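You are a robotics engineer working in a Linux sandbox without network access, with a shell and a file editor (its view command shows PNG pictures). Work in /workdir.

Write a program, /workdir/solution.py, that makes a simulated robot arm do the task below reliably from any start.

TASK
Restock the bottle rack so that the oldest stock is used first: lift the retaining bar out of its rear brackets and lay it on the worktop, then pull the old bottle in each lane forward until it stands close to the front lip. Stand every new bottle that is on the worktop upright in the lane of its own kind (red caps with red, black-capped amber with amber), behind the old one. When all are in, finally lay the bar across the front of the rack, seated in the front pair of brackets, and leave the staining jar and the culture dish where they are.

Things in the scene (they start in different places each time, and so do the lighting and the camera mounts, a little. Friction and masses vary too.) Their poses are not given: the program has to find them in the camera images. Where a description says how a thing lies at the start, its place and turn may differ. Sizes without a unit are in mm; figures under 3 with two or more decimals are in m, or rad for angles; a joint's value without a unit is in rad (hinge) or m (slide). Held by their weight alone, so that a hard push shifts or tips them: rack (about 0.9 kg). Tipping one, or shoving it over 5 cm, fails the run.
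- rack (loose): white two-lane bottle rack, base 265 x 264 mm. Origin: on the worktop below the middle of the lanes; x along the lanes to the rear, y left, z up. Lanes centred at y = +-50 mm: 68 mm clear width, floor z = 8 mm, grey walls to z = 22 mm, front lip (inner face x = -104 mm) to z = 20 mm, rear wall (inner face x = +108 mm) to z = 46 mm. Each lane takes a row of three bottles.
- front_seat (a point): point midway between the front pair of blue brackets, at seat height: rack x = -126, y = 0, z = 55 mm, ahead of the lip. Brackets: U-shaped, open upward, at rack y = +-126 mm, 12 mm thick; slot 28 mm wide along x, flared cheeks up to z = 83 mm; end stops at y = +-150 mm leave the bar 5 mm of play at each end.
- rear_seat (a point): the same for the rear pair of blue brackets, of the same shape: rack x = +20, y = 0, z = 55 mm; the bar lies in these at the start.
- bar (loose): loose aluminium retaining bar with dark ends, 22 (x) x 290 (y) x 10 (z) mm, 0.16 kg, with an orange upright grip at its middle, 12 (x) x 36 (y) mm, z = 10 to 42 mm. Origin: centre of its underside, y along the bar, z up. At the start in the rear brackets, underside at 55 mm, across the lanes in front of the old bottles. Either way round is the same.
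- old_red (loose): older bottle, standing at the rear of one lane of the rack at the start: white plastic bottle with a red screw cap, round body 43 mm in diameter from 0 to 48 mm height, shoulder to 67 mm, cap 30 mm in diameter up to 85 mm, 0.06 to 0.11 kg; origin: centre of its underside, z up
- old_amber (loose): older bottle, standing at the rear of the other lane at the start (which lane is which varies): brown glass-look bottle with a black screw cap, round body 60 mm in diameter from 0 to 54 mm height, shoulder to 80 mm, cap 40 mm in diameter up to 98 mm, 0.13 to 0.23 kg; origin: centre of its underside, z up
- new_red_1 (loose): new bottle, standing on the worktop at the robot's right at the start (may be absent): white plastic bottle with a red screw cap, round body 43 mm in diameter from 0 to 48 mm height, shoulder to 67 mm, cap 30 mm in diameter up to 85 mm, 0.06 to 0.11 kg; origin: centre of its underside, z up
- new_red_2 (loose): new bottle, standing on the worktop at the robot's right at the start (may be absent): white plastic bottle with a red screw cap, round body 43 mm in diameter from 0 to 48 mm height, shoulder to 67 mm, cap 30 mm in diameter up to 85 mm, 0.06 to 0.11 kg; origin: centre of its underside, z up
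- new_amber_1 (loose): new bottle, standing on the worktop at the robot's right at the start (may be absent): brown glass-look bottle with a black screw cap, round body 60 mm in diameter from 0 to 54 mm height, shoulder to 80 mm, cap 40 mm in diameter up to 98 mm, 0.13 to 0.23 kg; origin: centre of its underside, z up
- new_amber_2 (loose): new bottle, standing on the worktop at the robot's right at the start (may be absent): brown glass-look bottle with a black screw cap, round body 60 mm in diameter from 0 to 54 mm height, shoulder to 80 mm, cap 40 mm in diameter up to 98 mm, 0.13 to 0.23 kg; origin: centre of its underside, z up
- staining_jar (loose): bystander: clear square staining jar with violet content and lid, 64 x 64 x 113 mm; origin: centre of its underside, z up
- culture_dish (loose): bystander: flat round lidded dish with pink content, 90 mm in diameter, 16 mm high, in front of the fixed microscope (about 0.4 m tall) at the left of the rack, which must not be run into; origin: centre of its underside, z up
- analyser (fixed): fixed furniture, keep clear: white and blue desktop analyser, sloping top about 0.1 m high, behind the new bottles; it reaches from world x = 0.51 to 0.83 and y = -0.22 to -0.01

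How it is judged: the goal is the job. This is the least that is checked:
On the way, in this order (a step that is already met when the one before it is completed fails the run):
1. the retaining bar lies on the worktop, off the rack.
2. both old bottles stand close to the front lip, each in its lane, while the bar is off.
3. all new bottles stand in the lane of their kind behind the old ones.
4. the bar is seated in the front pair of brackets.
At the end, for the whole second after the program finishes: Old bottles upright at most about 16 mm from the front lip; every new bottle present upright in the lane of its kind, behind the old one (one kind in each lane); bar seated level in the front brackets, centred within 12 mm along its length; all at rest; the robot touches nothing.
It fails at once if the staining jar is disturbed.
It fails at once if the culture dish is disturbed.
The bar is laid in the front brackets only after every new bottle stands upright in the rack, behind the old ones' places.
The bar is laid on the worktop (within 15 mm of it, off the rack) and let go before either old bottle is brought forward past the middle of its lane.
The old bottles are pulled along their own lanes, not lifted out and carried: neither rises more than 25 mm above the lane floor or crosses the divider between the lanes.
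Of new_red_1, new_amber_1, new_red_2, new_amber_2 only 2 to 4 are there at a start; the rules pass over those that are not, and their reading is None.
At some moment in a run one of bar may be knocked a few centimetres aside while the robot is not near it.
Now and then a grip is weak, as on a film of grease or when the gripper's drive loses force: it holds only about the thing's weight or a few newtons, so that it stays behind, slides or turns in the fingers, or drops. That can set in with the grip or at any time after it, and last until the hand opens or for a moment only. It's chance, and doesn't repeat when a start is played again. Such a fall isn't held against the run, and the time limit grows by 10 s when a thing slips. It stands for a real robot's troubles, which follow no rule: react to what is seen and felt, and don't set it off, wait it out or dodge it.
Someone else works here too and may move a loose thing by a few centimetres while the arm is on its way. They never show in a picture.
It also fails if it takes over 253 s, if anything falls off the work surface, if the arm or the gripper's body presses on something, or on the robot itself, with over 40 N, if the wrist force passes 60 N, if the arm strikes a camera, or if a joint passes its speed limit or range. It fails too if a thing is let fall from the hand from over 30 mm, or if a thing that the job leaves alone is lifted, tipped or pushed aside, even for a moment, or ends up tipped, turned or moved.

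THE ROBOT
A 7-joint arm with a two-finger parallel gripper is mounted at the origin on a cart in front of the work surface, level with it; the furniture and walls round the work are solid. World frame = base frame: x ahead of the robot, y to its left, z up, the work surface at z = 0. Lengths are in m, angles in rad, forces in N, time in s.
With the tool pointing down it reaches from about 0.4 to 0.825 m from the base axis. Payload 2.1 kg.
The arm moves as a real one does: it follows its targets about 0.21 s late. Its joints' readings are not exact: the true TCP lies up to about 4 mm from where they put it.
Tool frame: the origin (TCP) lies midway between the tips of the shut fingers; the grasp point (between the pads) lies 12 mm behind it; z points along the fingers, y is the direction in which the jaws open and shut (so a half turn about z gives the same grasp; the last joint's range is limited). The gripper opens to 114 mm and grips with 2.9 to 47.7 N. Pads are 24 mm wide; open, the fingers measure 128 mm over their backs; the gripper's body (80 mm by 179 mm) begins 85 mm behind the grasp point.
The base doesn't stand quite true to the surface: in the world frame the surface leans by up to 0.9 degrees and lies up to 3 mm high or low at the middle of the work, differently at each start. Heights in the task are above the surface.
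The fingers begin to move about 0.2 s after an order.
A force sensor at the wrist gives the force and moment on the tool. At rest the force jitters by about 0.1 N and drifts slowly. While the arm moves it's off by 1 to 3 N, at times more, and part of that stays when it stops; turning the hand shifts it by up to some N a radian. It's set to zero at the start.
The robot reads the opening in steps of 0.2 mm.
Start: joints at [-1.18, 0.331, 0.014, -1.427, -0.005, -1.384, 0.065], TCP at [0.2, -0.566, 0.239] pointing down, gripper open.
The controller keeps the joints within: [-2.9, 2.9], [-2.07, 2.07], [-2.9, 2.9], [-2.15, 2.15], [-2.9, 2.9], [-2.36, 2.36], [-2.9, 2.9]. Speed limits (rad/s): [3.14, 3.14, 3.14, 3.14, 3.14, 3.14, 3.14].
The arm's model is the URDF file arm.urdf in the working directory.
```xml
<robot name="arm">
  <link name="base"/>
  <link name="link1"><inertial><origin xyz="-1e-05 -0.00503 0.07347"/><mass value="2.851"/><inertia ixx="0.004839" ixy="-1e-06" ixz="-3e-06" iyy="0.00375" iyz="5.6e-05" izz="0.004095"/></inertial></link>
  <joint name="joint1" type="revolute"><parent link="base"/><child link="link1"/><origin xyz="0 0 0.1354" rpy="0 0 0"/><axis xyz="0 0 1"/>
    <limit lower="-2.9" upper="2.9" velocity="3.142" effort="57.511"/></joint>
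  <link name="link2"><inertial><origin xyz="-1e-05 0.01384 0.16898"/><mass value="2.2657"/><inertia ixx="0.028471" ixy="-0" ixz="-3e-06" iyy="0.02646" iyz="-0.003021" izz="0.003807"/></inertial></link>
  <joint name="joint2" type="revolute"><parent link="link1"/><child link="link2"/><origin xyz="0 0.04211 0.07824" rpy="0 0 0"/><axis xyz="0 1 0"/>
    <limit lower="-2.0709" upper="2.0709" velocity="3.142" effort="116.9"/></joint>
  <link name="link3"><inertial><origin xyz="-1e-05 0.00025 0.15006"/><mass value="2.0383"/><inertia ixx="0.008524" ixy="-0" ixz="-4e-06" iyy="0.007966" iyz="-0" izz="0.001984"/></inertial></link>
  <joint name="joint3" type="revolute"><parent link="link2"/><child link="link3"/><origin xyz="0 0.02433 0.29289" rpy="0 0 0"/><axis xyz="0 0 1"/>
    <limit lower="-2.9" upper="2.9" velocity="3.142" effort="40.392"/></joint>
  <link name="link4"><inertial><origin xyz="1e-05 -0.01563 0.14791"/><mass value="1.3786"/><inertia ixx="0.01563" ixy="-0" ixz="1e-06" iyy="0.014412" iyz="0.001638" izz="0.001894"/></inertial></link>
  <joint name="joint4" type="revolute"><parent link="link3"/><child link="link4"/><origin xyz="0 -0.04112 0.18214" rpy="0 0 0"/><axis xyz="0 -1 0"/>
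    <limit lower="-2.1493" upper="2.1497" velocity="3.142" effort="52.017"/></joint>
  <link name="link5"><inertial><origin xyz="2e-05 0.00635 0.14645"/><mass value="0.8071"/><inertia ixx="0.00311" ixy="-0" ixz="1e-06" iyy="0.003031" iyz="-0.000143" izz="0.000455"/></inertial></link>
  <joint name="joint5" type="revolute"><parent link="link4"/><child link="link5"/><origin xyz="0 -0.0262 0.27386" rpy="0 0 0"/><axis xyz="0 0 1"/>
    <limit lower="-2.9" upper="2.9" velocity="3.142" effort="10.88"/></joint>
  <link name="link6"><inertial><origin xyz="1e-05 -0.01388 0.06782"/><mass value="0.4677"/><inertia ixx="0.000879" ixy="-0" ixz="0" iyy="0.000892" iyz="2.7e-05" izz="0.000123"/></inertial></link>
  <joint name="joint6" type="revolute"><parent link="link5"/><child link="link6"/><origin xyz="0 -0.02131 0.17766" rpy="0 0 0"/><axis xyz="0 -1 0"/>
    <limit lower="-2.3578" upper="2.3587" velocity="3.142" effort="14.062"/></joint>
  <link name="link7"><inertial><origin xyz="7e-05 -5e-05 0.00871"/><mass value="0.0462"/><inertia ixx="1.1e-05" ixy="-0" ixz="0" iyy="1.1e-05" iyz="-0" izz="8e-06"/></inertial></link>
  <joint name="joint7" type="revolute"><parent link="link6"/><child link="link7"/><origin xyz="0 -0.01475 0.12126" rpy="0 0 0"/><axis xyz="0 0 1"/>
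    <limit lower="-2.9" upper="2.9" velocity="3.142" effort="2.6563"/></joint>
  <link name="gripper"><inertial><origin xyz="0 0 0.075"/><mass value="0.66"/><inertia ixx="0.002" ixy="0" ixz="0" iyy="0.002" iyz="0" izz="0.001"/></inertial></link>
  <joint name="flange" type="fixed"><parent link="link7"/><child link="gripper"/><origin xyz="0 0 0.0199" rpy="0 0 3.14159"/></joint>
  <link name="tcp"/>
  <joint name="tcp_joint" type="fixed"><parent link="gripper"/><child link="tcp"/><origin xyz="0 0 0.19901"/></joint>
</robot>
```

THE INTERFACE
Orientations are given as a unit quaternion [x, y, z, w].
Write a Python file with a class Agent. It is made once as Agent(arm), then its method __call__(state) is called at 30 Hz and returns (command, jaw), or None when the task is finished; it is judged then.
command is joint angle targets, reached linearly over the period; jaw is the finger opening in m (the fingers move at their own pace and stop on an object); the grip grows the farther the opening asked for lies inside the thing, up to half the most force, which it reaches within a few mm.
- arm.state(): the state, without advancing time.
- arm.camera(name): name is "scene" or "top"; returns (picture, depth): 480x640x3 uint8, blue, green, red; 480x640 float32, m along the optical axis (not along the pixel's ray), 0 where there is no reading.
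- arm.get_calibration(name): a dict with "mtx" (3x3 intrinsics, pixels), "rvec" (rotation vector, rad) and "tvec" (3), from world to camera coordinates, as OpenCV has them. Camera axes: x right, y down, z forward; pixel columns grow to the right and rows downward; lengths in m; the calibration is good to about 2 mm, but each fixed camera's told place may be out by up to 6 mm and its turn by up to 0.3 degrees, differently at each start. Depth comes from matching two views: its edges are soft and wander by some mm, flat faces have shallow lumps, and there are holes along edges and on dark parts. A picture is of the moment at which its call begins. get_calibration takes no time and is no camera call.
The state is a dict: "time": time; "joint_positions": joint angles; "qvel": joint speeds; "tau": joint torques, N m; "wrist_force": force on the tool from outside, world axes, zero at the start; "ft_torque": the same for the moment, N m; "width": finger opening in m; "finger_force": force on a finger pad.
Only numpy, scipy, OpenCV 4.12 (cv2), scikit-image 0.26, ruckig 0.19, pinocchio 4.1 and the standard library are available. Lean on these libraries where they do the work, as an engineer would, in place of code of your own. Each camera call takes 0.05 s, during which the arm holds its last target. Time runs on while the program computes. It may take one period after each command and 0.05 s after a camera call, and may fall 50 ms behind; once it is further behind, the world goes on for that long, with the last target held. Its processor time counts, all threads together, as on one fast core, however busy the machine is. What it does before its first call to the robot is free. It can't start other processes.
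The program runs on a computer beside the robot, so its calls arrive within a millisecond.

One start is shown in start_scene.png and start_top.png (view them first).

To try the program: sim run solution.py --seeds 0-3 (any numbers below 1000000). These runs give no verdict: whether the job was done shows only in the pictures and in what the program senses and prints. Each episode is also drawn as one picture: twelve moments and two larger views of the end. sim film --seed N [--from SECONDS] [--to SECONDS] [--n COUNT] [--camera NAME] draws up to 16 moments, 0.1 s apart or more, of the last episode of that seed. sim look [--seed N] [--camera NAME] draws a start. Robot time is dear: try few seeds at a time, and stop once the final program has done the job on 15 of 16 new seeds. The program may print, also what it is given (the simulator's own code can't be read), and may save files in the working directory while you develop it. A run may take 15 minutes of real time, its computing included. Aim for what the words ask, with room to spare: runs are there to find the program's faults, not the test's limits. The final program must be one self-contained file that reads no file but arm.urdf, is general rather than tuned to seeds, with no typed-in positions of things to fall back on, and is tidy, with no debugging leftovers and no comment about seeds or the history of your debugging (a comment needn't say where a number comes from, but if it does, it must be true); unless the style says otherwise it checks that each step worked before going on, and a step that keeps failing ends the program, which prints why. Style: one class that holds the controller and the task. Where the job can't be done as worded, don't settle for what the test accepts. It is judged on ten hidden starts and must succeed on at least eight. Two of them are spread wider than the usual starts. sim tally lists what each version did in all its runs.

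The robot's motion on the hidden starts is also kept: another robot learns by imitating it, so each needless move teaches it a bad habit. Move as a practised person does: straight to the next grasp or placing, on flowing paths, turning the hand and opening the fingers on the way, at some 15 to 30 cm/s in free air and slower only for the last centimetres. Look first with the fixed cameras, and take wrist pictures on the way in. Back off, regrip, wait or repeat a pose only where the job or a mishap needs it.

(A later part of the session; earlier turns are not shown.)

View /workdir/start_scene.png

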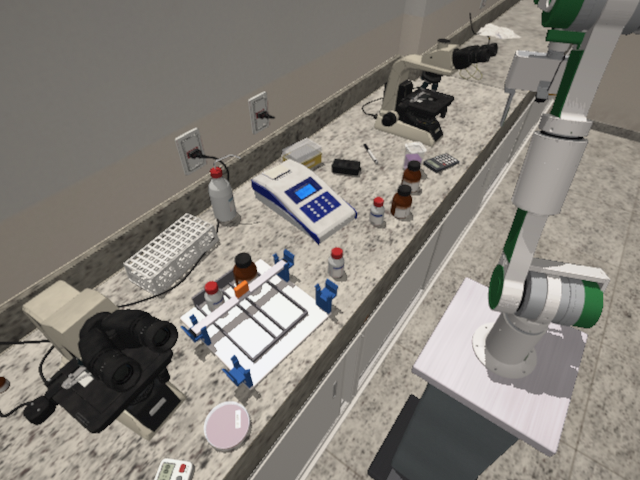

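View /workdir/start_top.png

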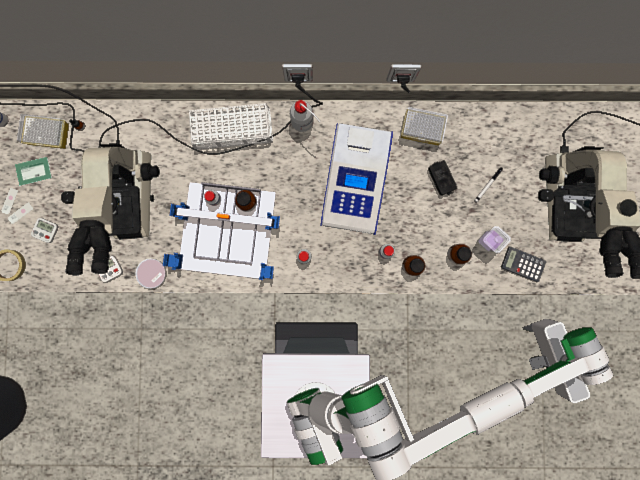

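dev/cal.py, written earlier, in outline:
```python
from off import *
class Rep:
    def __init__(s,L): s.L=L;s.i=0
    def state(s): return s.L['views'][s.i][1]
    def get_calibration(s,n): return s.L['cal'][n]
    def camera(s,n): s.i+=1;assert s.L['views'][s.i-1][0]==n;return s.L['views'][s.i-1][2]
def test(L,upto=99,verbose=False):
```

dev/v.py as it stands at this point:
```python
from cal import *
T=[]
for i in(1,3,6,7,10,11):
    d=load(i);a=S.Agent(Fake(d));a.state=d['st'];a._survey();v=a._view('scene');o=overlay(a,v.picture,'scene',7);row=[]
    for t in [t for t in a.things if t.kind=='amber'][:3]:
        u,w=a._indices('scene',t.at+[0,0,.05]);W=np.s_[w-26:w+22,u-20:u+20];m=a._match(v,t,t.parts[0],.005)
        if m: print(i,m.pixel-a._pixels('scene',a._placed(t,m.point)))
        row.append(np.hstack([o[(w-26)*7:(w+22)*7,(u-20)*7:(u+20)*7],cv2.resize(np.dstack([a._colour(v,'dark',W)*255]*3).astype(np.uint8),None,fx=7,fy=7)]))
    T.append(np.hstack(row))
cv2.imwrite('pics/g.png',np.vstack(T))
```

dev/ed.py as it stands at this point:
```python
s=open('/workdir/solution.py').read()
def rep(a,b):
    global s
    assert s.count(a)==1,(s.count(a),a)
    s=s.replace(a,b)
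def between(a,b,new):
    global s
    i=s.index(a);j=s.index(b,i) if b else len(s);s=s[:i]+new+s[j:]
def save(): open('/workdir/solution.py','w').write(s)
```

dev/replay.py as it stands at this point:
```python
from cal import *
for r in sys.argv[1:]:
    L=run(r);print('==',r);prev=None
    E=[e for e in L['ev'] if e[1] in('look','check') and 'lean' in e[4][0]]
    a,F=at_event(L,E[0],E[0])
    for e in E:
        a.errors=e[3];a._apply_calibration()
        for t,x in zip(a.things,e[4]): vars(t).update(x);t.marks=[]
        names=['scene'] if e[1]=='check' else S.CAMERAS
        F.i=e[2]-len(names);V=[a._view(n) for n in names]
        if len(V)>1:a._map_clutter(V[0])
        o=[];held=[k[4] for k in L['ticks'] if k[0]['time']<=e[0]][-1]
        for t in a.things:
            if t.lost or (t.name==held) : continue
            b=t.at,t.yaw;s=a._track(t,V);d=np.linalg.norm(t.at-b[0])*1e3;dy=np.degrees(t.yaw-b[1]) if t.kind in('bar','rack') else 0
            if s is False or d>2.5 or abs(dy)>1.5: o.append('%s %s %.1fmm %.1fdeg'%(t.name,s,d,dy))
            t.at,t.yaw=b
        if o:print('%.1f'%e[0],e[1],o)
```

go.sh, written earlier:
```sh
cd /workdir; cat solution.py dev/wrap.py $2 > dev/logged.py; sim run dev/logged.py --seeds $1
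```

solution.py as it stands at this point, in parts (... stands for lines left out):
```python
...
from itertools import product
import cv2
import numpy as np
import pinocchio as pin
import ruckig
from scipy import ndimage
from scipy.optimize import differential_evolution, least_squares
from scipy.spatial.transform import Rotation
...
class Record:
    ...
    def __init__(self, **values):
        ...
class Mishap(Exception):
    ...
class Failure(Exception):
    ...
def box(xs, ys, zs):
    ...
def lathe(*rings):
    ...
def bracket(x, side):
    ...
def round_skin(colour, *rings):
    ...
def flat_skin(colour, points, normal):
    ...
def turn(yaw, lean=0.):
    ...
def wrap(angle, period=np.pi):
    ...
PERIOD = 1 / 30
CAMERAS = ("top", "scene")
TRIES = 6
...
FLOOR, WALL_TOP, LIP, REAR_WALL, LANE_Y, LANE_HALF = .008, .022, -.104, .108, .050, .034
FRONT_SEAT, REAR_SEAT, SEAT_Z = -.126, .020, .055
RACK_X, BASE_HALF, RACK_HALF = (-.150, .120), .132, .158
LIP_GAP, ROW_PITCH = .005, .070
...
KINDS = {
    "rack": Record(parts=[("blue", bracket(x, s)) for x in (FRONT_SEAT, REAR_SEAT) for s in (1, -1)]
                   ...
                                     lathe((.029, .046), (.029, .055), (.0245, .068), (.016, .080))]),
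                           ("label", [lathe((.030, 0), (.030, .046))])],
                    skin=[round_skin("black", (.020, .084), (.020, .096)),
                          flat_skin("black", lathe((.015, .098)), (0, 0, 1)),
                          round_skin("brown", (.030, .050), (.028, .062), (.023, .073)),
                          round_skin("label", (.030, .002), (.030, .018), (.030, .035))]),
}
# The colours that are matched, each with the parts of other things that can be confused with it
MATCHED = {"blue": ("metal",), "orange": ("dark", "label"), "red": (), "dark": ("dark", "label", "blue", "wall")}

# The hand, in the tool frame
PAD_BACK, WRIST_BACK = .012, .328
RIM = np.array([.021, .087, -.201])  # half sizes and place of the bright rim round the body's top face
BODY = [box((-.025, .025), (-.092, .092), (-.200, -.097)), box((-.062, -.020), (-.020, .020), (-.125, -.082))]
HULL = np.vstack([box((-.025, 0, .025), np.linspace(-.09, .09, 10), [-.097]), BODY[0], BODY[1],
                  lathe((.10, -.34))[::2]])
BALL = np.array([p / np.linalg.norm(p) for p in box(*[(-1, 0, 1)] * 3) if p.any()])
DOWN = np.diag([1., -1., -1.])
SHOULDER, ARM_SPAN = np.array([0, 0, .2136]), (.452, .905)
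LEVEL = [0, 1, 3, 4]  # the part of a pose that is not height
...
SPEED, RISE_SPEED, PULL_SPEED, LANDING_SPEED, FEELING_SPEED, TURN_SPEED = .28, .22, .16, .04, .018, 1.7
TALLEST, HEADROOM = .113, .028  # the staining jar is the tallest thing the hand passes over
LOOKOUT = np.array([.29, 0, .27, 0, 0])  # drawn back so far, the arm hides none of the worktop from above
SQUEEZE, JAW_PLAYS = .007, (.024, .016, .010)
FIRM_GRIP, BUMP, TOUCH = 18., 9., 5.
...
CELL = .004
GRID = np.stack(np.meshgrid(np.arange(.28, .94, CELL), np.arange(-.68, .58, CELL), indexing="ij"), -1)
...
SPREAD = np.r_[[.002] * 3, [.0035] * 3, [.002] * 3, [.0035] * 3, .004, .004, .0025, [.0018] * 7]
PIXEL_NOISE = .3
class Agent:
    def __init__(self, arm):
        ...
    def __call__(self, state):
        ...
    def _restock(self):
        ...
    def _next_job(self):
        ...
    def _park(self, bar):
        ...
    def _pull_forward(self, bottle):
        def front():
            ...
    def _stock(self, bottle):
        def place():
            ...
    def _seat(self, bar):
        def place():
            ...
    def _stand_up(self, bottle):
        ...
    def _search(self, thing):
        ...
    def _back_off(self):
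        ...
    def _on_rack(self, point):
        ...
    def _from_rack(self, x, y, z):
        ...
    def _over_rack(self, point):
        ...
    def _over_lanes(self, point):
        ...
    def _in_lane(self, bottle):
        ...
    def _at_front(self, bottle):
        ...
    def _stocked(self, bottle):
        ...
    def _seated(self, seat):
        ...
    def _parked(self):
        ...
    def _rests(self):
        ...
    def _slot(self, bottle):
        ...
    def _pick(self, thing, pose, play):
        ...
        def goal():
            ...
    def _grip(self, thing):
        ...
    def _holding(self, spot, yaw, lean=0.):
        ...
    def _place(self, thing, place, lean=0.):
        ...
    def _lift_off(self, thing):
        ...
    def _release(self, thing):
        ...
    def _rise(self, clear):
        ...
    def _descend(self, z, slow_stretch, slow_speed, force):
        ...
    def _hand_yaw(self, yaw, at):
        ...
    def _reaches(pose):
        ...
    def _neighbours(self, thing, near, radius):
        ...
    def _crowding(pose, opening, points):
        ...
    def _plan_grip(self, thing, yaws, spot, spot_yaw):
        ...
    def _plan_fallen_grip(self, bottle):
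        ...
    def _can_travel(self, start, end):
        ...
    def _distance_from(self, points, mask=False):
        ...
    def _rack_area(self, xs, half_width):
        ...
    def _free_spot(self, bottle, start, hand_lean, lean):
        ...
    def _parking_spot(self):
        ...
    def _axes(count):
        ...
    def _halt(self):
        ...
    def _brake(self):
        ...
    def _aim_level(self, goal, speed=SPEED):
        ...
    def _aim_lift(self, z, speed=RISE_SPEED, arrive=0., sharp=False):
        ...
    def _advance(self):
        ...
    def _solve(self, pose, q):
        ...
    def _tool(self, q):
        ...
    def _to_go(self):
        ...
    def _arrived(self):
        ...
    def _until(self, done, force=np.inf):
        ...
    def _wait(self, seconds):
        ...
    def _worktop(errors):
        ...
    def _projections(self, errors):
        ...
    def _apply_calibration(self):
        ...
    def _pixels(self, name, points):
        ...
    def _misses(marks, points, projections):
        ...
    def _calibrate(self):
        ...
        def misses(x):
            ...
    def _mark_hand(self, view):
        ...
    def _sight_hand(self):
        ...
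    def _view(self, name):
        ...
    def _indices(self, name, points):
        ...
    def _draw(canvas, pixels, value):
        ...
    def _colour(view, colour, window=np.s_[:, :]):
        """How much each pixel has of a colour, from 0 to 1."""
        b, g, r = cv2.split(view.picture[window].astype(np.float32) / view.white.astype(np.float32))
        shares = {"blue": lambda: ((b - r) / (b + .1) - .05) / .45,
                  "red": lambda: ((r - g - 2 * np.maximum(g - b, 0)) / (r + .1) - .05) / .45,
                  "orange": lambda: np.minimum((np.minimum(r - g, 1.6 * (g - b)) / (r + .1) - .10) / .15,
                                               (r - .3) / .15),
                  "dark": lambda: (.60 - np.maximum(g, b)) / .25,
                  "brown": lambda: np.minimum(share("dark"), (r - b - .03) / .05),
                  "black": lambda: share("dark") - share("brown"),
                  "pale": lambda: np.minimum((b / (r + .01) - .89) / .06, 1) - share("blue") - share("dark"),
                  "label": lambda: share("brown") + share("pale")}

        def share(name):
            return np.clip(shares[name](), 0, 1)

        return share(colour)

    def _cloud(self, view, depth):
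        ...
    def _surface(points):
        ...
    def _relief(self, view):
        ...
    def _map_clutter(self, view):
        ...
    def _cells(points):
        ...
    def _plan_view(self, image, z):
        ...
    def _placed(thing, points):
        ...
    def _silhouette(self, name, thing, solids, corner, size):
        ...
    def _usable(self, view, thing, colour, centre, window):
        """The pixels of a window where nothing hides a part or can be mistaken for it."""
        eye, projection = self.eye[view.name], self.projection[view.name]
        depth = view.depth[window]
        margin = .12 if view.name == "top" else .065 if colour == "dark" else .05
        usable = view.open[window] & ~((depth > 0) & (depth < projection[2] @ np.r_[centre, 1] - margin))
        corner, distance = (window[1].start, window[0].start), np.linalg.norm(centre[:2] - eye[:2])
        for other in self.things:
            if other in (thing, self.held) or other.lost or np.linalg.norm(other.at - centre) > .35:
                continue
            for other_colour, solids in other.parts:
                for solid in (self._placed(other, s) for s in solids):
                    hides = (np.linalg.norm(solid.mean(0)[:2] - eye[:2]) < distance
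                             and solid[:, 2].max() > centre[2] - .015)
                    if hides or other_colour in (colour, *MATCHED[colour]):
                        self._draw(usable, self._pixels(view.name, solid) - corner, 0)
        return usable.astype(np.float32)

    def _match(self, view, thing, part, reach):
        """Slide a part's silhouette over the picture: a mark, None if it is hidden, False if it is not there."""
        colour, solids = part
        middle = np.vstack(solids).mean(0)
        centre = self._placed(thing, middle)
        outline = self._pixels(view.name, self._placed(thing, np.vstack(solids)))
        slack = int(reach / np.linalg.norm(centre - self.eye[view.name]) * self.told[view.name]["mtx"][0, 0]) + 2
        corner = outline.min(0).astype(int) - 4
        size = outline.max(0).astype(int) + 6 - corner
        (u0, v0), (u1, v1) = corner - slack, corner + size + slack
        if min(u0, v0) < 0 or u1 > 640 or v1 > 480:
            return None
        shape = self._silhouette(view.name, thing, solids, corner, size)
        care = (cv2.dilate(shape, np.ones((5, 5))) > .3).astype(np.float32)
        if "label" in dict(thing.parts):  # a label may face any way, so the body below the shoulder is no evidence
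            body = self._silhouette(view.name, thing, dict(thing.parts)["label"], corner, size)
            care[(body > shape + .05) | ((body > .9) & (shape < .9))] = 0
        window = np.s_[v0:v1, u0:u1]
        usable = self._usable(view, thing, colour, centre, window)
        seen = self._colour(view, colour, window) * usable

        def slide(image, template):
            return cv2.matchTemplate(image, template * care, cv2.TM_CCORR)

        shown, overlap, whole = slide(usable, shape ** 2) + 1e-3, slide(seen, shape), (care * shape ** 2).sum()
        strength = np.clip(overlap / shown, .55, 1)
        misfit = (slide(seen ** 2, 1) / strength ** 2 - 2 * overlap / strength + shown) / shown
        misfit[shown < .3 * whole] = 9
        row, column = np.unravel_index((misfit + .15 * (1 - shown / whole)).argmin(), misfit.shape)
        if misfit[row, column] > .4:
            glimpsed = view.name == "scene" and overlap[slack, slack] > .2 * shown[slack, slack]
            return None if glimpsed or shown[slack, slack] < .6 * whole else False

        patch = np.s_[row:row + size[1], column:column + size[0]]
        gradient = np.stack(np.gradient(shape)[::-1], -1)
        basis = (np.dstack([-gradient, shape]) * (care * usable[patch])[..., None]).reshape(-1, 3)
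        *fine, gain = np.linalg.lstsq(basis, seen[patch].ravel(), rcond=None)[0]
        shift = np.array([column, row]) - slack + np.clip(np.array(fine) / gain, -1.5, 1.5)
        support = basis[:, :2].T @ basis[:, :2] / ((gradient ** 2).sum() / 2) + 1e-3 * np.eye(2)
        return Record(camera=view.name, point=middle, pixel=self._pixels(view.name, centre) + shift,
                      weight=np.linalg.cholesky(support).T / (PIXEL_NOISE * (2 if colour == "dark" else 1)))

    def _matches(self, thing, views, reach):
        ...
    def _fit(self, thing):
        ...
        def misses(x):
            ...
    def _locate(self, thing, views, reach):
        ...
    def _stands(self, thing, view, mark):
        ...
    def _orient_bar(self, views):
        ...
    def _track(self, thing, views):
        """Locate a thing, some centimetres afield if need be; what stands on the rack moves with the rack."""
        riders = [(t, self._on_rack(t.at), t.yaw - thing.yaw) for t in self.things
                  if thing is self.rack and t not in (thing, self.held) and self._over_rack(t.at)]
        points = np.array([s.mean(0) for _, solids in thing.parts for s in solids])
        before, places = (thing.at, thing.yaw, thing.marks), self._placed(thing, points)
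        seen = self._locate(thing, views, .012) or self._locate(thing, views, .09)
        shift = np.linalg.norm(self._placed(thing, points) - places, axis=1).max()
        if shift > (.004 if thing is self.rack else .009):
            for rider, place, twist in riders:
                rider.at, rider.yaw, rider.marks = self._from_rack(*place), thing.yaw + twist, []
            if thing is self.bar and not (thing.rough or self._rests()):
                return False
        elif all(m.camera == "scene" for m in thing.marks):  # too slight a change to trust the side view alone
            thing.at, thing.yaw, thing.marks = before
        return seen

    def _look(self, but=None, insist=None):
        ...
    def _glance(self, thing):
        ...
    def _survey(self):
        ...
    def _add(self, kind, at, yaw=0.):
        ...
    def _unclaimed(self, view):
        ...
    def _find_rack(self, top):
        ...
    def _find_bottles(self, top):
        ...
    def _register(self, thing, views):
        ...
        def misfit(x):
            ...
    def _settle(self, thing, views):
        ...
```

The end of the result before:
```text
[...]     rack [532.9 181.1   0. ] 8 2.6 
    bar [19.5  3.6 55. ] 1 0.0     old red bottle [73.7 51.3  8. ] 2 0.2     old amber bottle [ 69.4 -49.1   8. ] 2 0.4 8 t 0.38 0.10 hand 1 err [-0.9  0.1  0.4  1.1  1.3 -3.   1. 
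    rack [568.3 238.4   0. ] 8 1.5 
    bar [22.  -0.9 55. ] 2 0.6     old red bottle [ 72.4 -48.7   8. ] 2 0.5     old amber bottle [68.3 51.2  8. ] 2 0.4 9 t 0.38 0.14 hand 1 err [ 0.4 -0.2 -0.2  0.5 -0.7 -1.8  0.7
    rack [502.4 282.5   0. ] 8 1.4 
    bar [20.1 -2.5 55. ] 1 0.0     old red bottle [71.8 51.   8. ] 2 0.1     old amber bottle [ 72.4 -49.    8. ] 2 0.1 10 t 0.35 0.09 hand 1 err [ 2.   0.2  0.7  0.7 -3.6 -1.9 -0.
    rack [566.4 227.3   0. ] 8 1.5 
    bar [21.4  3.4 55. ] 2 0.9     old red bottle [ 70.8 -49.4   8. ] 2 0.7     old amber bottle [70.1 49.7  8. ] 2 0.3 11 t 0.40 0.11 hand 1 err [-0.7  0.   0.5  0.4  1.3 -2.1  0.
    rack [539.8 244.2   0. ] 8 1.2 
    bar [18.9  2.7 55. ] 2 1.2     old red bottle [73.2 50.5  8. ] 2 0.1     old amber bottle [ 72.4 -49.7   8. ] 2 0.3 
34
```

```bash
cd /workdir; cat > dev/v.py <<'E'
from cal import *
T=[]
for r,tt,nm in((39474,16.6,'new amber'),(39474,35.4,'old amber'),(39474,19.6,'old amber'),(33718,44.2,'new amber')):
    L=run(r);e=[e for e in L['ev'] if e[1] in('check','look') and abs(e[0]-tt)<.1][0];a,F=at_event(L,e,e);F.i=e[2]-1;v=a._view('scene')
    t=[t for t in a.things if t.name.startswith(nm)][0]
    u,w=a._indices('scene',t.at);W=np.s_[w-55:w+15,u-35:u+35]
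    us=a._usable(v,t,'dark',t.at+[0,0,.07],W)
    for re in(.005,.012):
        m=a._match(v,t,t.parts[0],re);print(m and (m.pixel-a._pixels('scene',a._placed(t,m.point)),np.linalg.svd(m.weight)[1]*.6))
    T.append(np.hstack([overlay(a,v.picture,'scene',6)[(w-55)*6:(w+15)*6,(u-35)*6:(u+35)*6]]+[cv2.resize(np.dstack([x*255]*3).astype(np.uint8),None,fx=6,fy=6) for x in(a._colour(v,'dark',W),us)]))
cv2.imwrite('pics/g.png',np.vstack(T))
E
python3 dev/v.py
```

View /workdir/pics/g.png

```text
(array([-0.3, -2. ]), array([0.9, 0.6]))
(array([-0.3, -2. ]), array([0.9, 0.6]))
(array([ 0.5, -0.9]), array([0.7, 0.4]))
(array([2.8, 5.5]), array([0.7, 0.5]))
(array([0.3, 4.2]), array([0.1, 0.1]))
(array([0.3, 4.2]), array([0.1, 0.1]))
(array([-1.5,  5.4]), array([0.1, 0. ]))
(array([-2.6,  4.9]), array([0.1, 0.1]))
```

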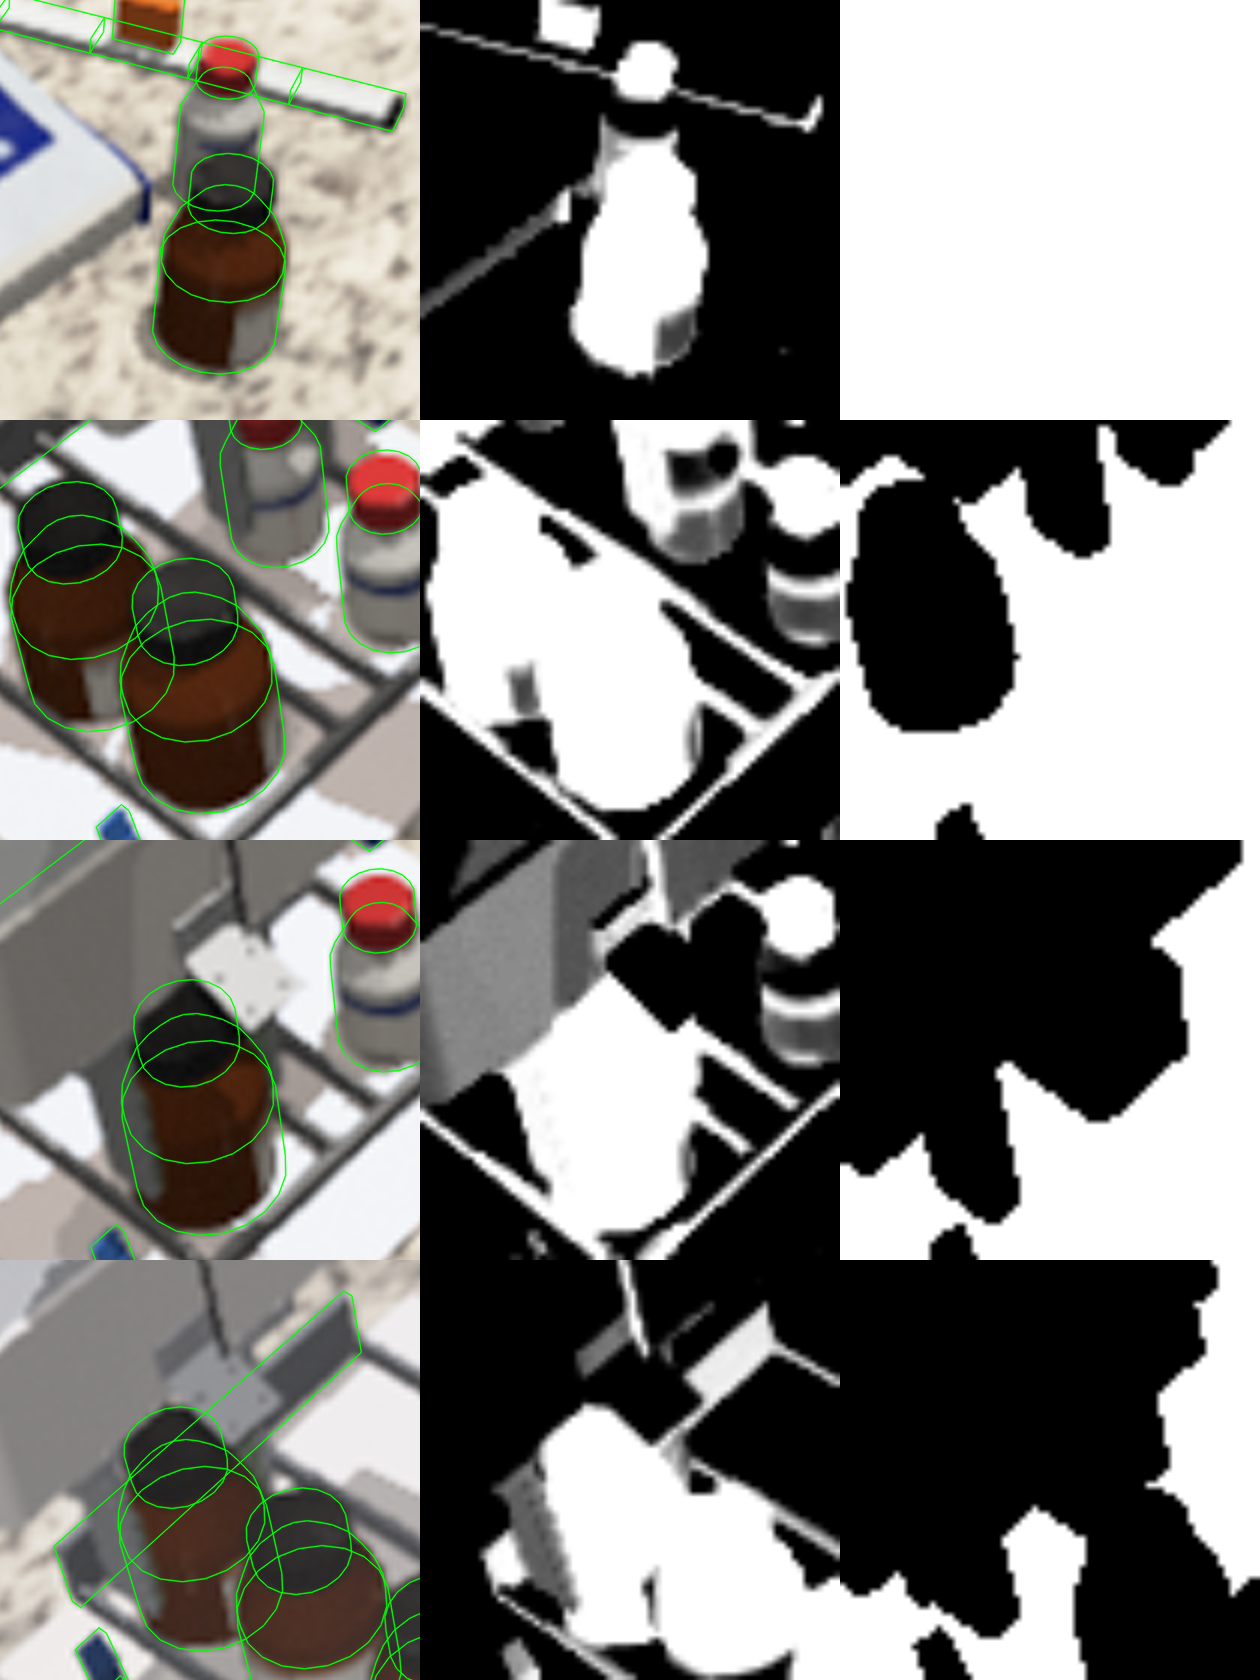

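```bash
cd /workdir/dev; python3 - <<'E'
from ed import *
rep('''        window = np.s_[v0:v1, u0:u1]
''','''        if colour == "dark" and view.name == "scene":  # from the side much is dark; the cap against the glass is surer
            colour, shape = "brown", shape * (1 - self._silhouette(view.name, thing, solids[:1], corner, size))
        window = np.s_[v0:v1, u0:u1]
''')
rep('''np.minimum(share("dark"), (r - b - .03) / .05)''','''np.minimum(((r - b) / (r + .05) - .16) / .22, (.75 - g) / .2)''')
rep('''# The colours that are matched, each with the parts of other things that can be confused with it
MATCHED = {"blue": ("metal",), "orange": ("dark", "label"), "red": (), "dark": ("dark", "label", "blue", "wall")}''',
'''# The colours that are matched, each with the parts of other things that can be confused with it
MATCHED = {"blue": ("metal",), "orange": ("dark", "label"), "red": (), "dark": ("label", "blue", "wall"),
           "brown": ("dark", "label", "red", "orange")}''')
rep('''.065 if colour == "dark" else .05''','''.065 if colour == "brown" else .05''')
rep('''        return Record(camera=view.name, point=middle, pixel=self._pixels(view.name, centre) + shift,
                      weight=np.linalg.cholesky(support).T / (PIXEL_NOISE * (2 if colour == "dark" else 1)))''','''        if np.linalg.eigvalsh(support)[0] < .08:  # too little of its outline shows
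            return None
        return Record(camera=view.name, point=middle, pixel=self._pixels(view.name, centre) + shift,
                      weight=np.linalg.cholesky(support).T / (PIXEL_NOISE * (2 if thing.kind == "amber" else 1)))''')
save()
E
cd ..; sed -i "s/'dark',t.at/'brown',t.at/; s/a._colour(v,'dark',W)/a._colour(v,'brown',W)/" dev/v.py; python3 dev/v.py;python3 dev/replay.py 48499 39474 33718 11894; cat > dev/v2.py <<'E'
from cal import *
for i in range(12):
    d=load(i);a=S.Agent(Fake(d));a.state=d['st'];a._survey();V=[a._view(n) for n in S.CAMERAS];a._relief(V[0]);o=[]
    for t in a.bottles:
        a._locate(t,V[:1],.005);p=t.at;s=a._locate(t,V[1:],.09);o.append('%s %s'%(t.kind[0],((t.at-p)*1e3)[:2] if s else s));t.at=p
    print(i,*o)
E
python3 dev/v2.py
```

```text
(array([ 0.4, -0.5]), array([0.8, 0.7]))
(array([ 0.4, -0.5]), array([0.8, 0.7]))
(array([-0.5, -0.1]), array([0.6, 0.6]))
(array([-0.5, -0.1]), array([0.6, 0.6]))
None
None
None
None
== 48499
== 39474
23.1 look ['new amber bottle True 100.1mm 0.0deg']
== 33718
== 11894
0 r [0.4 0.2] r [-0.3  0.1] r [0.  0.1] a [-1.   0.4]
1 r [-0.1  0.4] r [0.3 0.3] r [-0.  0.] a [ 0.5 -1. ] a [ 0.2 -1.9] a [ 1.  -1.2]
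2 r [0.1 0.4] r [-0.2  0.5] r [0.1 0.4] a [-0.3 -0. ] a [ 2.  -2.3]
3 r [-0.3  0.8] r [0.2 0.5] a [ 0.4 -1.9] a [ 1.4 -2.5] a [ 2.  -1.1]
4 r [ 0.6 -0.6] r [-0.5  1.1] a [2.1 0.7] a [-2.3  2.1]
5 r [0.5 0.1] r [-0.6  1.2] a [ 1.  -2.7] a [ 1.8 -1.3]
6 r [-0.3  1. ] r [0.1 0.5] a [ 0.2 -0.1] a [-0.1  0.4] a [ 0.9 -0.3]
7 r [-0.2 -0. ] r [-0.1  0.2] a [-2.9  7.9] a [-1.5  2.2] a [-2.3  1.7]
8 r [-0.2  0.4] r [ 0.3 -0.6] r [-0.1  0.6] a [-0.2  1.6] a [-1.9  0.6]
9 r [-0.1  0.3] r [ 0.1 -0.3] r [ 0.2 -0. ] a [ 0.3 -0.8]
10 r [-0.4  0.3] r [-0.4  0.9] a [ 1.  -0.9] a [ 1.  -1.3] a [ 0.5 -1. ]
11 r [0. 0.] r [-0.1  0.5] r [-0.2  0.1] a [ 1.7 -0.4] a [3.7 0. ] a [ 1.8 -2.3]
```

```bash
cd /workdir/dev; python3 - <<'E'
from ed import *
rep('''        seen = self._locate(thing, views, .012) or self._locate(thing, views, .09)
''','''        seen = self._locate(thing, views, .012)
        seen = seen or self._locate(thing, views, .04 if seen is None else .09)
''')
rep("else .009):","else .011):")
save()
E
cd ..; cat > dev/drop.py <<'E'
_L=Agent
class Agent(_L):
    n=0;was=None;t0=None;done=False
    def __call__(s,st):
        r=super().__call__(st)
        if r is None: return r
        g=np.random.default_rng(int(s.log['cal']['top']['tvec'][0]*1e7)%100000+SALT);which=g.choice(WHICH);frac=g.uniform(.15,1.05)
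        h=s.held
        if h is not None and h is not s.was and not h.old: s.n+=1;s.d0=0
        s.was=h
        if h is not None and not h.old and not s.done and (s.n==which or which==9 and s.job[0].__name__=='_seat'):
            s.d0=max(s.d0,s._to_go())
            if s.d0>.05 and s._to_go()<=max(s.d0*(1-frac),.004) and s.t0 is None: s.t0=st['time'];print('forced drop',h.name,'%.1f'%s.t0,'frac %.2f'%frac)
        if s.t0 is not None and not s.done:
            if st['time']>s.t0+.22: s.done=True
            else: return r[0],st['width']+.002 if st['time']<s.t0+.1 else s.w0 
        s.w0=st['width']+.003
        return r
E
(cat dev/drop.py; echo "SALT=0;WHICH=[2,3]") > dev/drop1.py; time bash dev/go.sh 4,7,8,9 dev/drop1.py
```

```text
seed 4: ran (86.97 s, 5.83 s of it while the program computed)
  peaks (forces smoothed over 0.04 s; joint_speed as a share of its limit): {'wrist_N': 10.11, 'joint_speed': 0.43}
  printed:
    forced drop new red bottle 31.8 frac 0.35
    32.4 s, new red bottle: it slipped from the fingers
    reg True [501.4 -24.8  21.5] [62.6 90. ] True 0.54
    40.5 s, new red bottle: the fingers met something on the way down
    reg True [509.9 -27.9  21.5] [70.1 90. ] True 0.54
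    49.5 s, new red bottle: the fingers met something on the way down
    reg True [499.4 -25.2  21.5] [60.6 90. ] True 0.53
    58.5 s, new red bottle: the fingers met something on the way down
    reg True [516.3 -30.8  21.5] [75.2 90. ] True 0.54
    67.0 s, new red bottle: the fingers met something on the way down
    reg True [515.1 -30.9  21.5] [74.1 90. ] True 0.51
    75.6 s, new red bottle: the fingers met something on the way down
    reg True [496.4 -22.5  21.5] [57.7 90. ] True 0.52
    84.2 s, new red bottle: the fingers met something on the way down
    Stopped: the step 'search' keeps failing for the new red bottle.
    /workdir/data/run_48499.pkl
       bar [  15.8 -461.4    0. ] True 
       new red bottle [ -83.6 -204.8   21.5] True LOST
       old red bottle [-75.1  51.3   8. ] True 
       new amber bottle [  0.3 -48.2   8. ] True 
       old amber bottle [-66.6 -48.    8. ] True 
seed 7: ran (70.9 s, 6.28 s of it while the program computed)
  peaks (forces smoothed over 0.04 s; joint_speed as a share of its limit): {'wrist_N': 14.63, 'joint_speed': 0.55}; upsets: ['bar knocked at 12.5 s']
  printed:
    forced drop new amber bottle 22.6 frac 0.62
    23.1 s, new amber bottle: it slipped from the fingers
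    reg True [406.5 -26.1  30. ] [56.5 90. ] True 0.54
    30.4 s, new amber bottle: the fingers met something on the way down
    reg True [404.3 -21.7  30. ] [54.6 90. ] True 0.50
    37.6 s, new amber bottle: the fingers met something on the way down
    reg True [406.2 -23.1  30. ] [57.6 90. ] True 0.49
    45.1 s, new amber bottle: the fingers met something on the way down
    reg True [406.  -23.5  30. ] [57.5 90. ] True 0.46
    52.8 s, new amber bottle: the fingers met something on the way down
    reg True [405.1 -24.   30. ] [57.2 90. ] True 0.44
    60.4 s, new amber bottle: the fingers met something on the way down
    reg True [405.9 -23.   30. ] [57.1 90. ] True 0.41
    68.0 s, new amber bottle: the fingers met something on the way down
    Stopped: the step 'search' keeps failing for the new amber bottle.
    /workdir/data/run_11894.pkl
       bar [125.9 144.2   0. ] True 
       new red bottle [  11.3 -384.3    0. ] True 
       old red bottle [-76.3  52.6   8. ] True 
       new amber bottle [ -19.3 -543.6    0. ] True 
       new amber bottle [ -78.4 -222.7   30. ] True LOST
       old amber bottle [-76.1 -45.3   8. ] True 
seed 8: ran (70.73 s, 4.27 s of it while the program computed)
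  peaks (forces smoothed over 0.04 s; joint_speed as a share of its limit): {'wrist_N': 15.42, 'joint_speed': 0.64}; upsets: ['bar knocked at 24.7 s']
  printed:
    forced drop new red bottle 23.2 frac 0.34
    23.8 s, new red bottle: it slipped from the fingers
    reg True [577.7 -50.3  47.2] [192.4 109.8] True 0.51
    31.2 s, new red bottle: the fingers met something on the way down
    reg True [580.7 -50.4  47.3] [191.3 110.7] True 0.54
    38.6 s, new red bottle: the fingers met something on the way down
    reg True [577.5 -48.9  49.4] [192.5 110.6] True 0.53
    46.3 s, new red bottle: the fingers met something on the way down
    reg True [568.9 -33.6  40.9] [213.4 107.8] True 0.54
    53.3 s, new red bottle: the fingers met something on the way down
    reg True [577.8 -49.1  46.2] [192.9 109.4] True 0.52
    60.6 s, new red bottle: the fingers met something on the way down
    reg True [577.3 -49.   45.1] [192.1 107.2] True 0.53
    68.0 s, new red bottle: the fingers met something on the way down
    Stopped: the step 'search' keeps failing for the new red bottle.
    /workdir/data/run_9548.pkl
       bar [   2.1 -177.     0. ] True 
       new red bottle [ -13.8 -287.1   45.1] None LOST
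       new red bottle [-126.  -595.8    0. ] True 
       old red bottle [-75.8 -49.1   8. ] True 
       new amber bottle [-181.5 -532.     0. ] True 
       old amber bottle [-67.9  52.8   8. ] True 
seed 9: ran (95.03 s, 2.37 s of it while the program computed)
  peaks (forces smoothed over 0.04 s; joint_speed as a share of its limit): {'wrist_N': 24.94, 'joint_speed': 0.63}; upsets: ['new_red_2 was moved 22 mm at 2.5 s', 'bar knocked at 41.4 s']
  printed:
    forced drop new amber bottle 30.2 frac 0.29
    30.8 s, new amber bottle: it slipped from the fingers
    reg True [392.9   7.1  30. ] [131.9  90. ] True 0.48
    reg True [426.7 -95.8  30. ] [69.4 90. ] True 0.51
    79.9 s, bar: the fingers met something on the way down
    82.4 s, bar: the fingers met something on the way down
    84.8 s, bar: the fingers met something on the way down
    87.3 s, bar: the fingers met something on the way down
    89.7 s, bar: the fingers met something on the way down
    92.1 s, bar: the fingers met something on the way down
    Stopped: the step 'seat' keeps failing for the bar.
    /workdir/data/run_73445.pkl
       bar [ -49.  -228.2    0. ] True 
       new red bottle [ -4.7 -49.4   8. ] True 
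       old red bottle [-73.1 -49.5   8. ] True 
       new amber bottle [ 5.3 50.6  8. ] True 
       new amber bottle [70.4 50.8  8. ] True 
       old amber bottle [-65.9  49.4   8. ] True 
seed 4 drawn, picture: /workdir/pics/film_29_4.png
seed 7 drawn, picture: /workdir/pics/film_29_7.png
seed 8 drawn, picture: /workdir/pics/film_29_8.png
seed 9 drawn, picture: /workdir/pics/film_29_9.png
4 run

real	6m20.164s
user	0m0.038s
sys	0m0.032s
```

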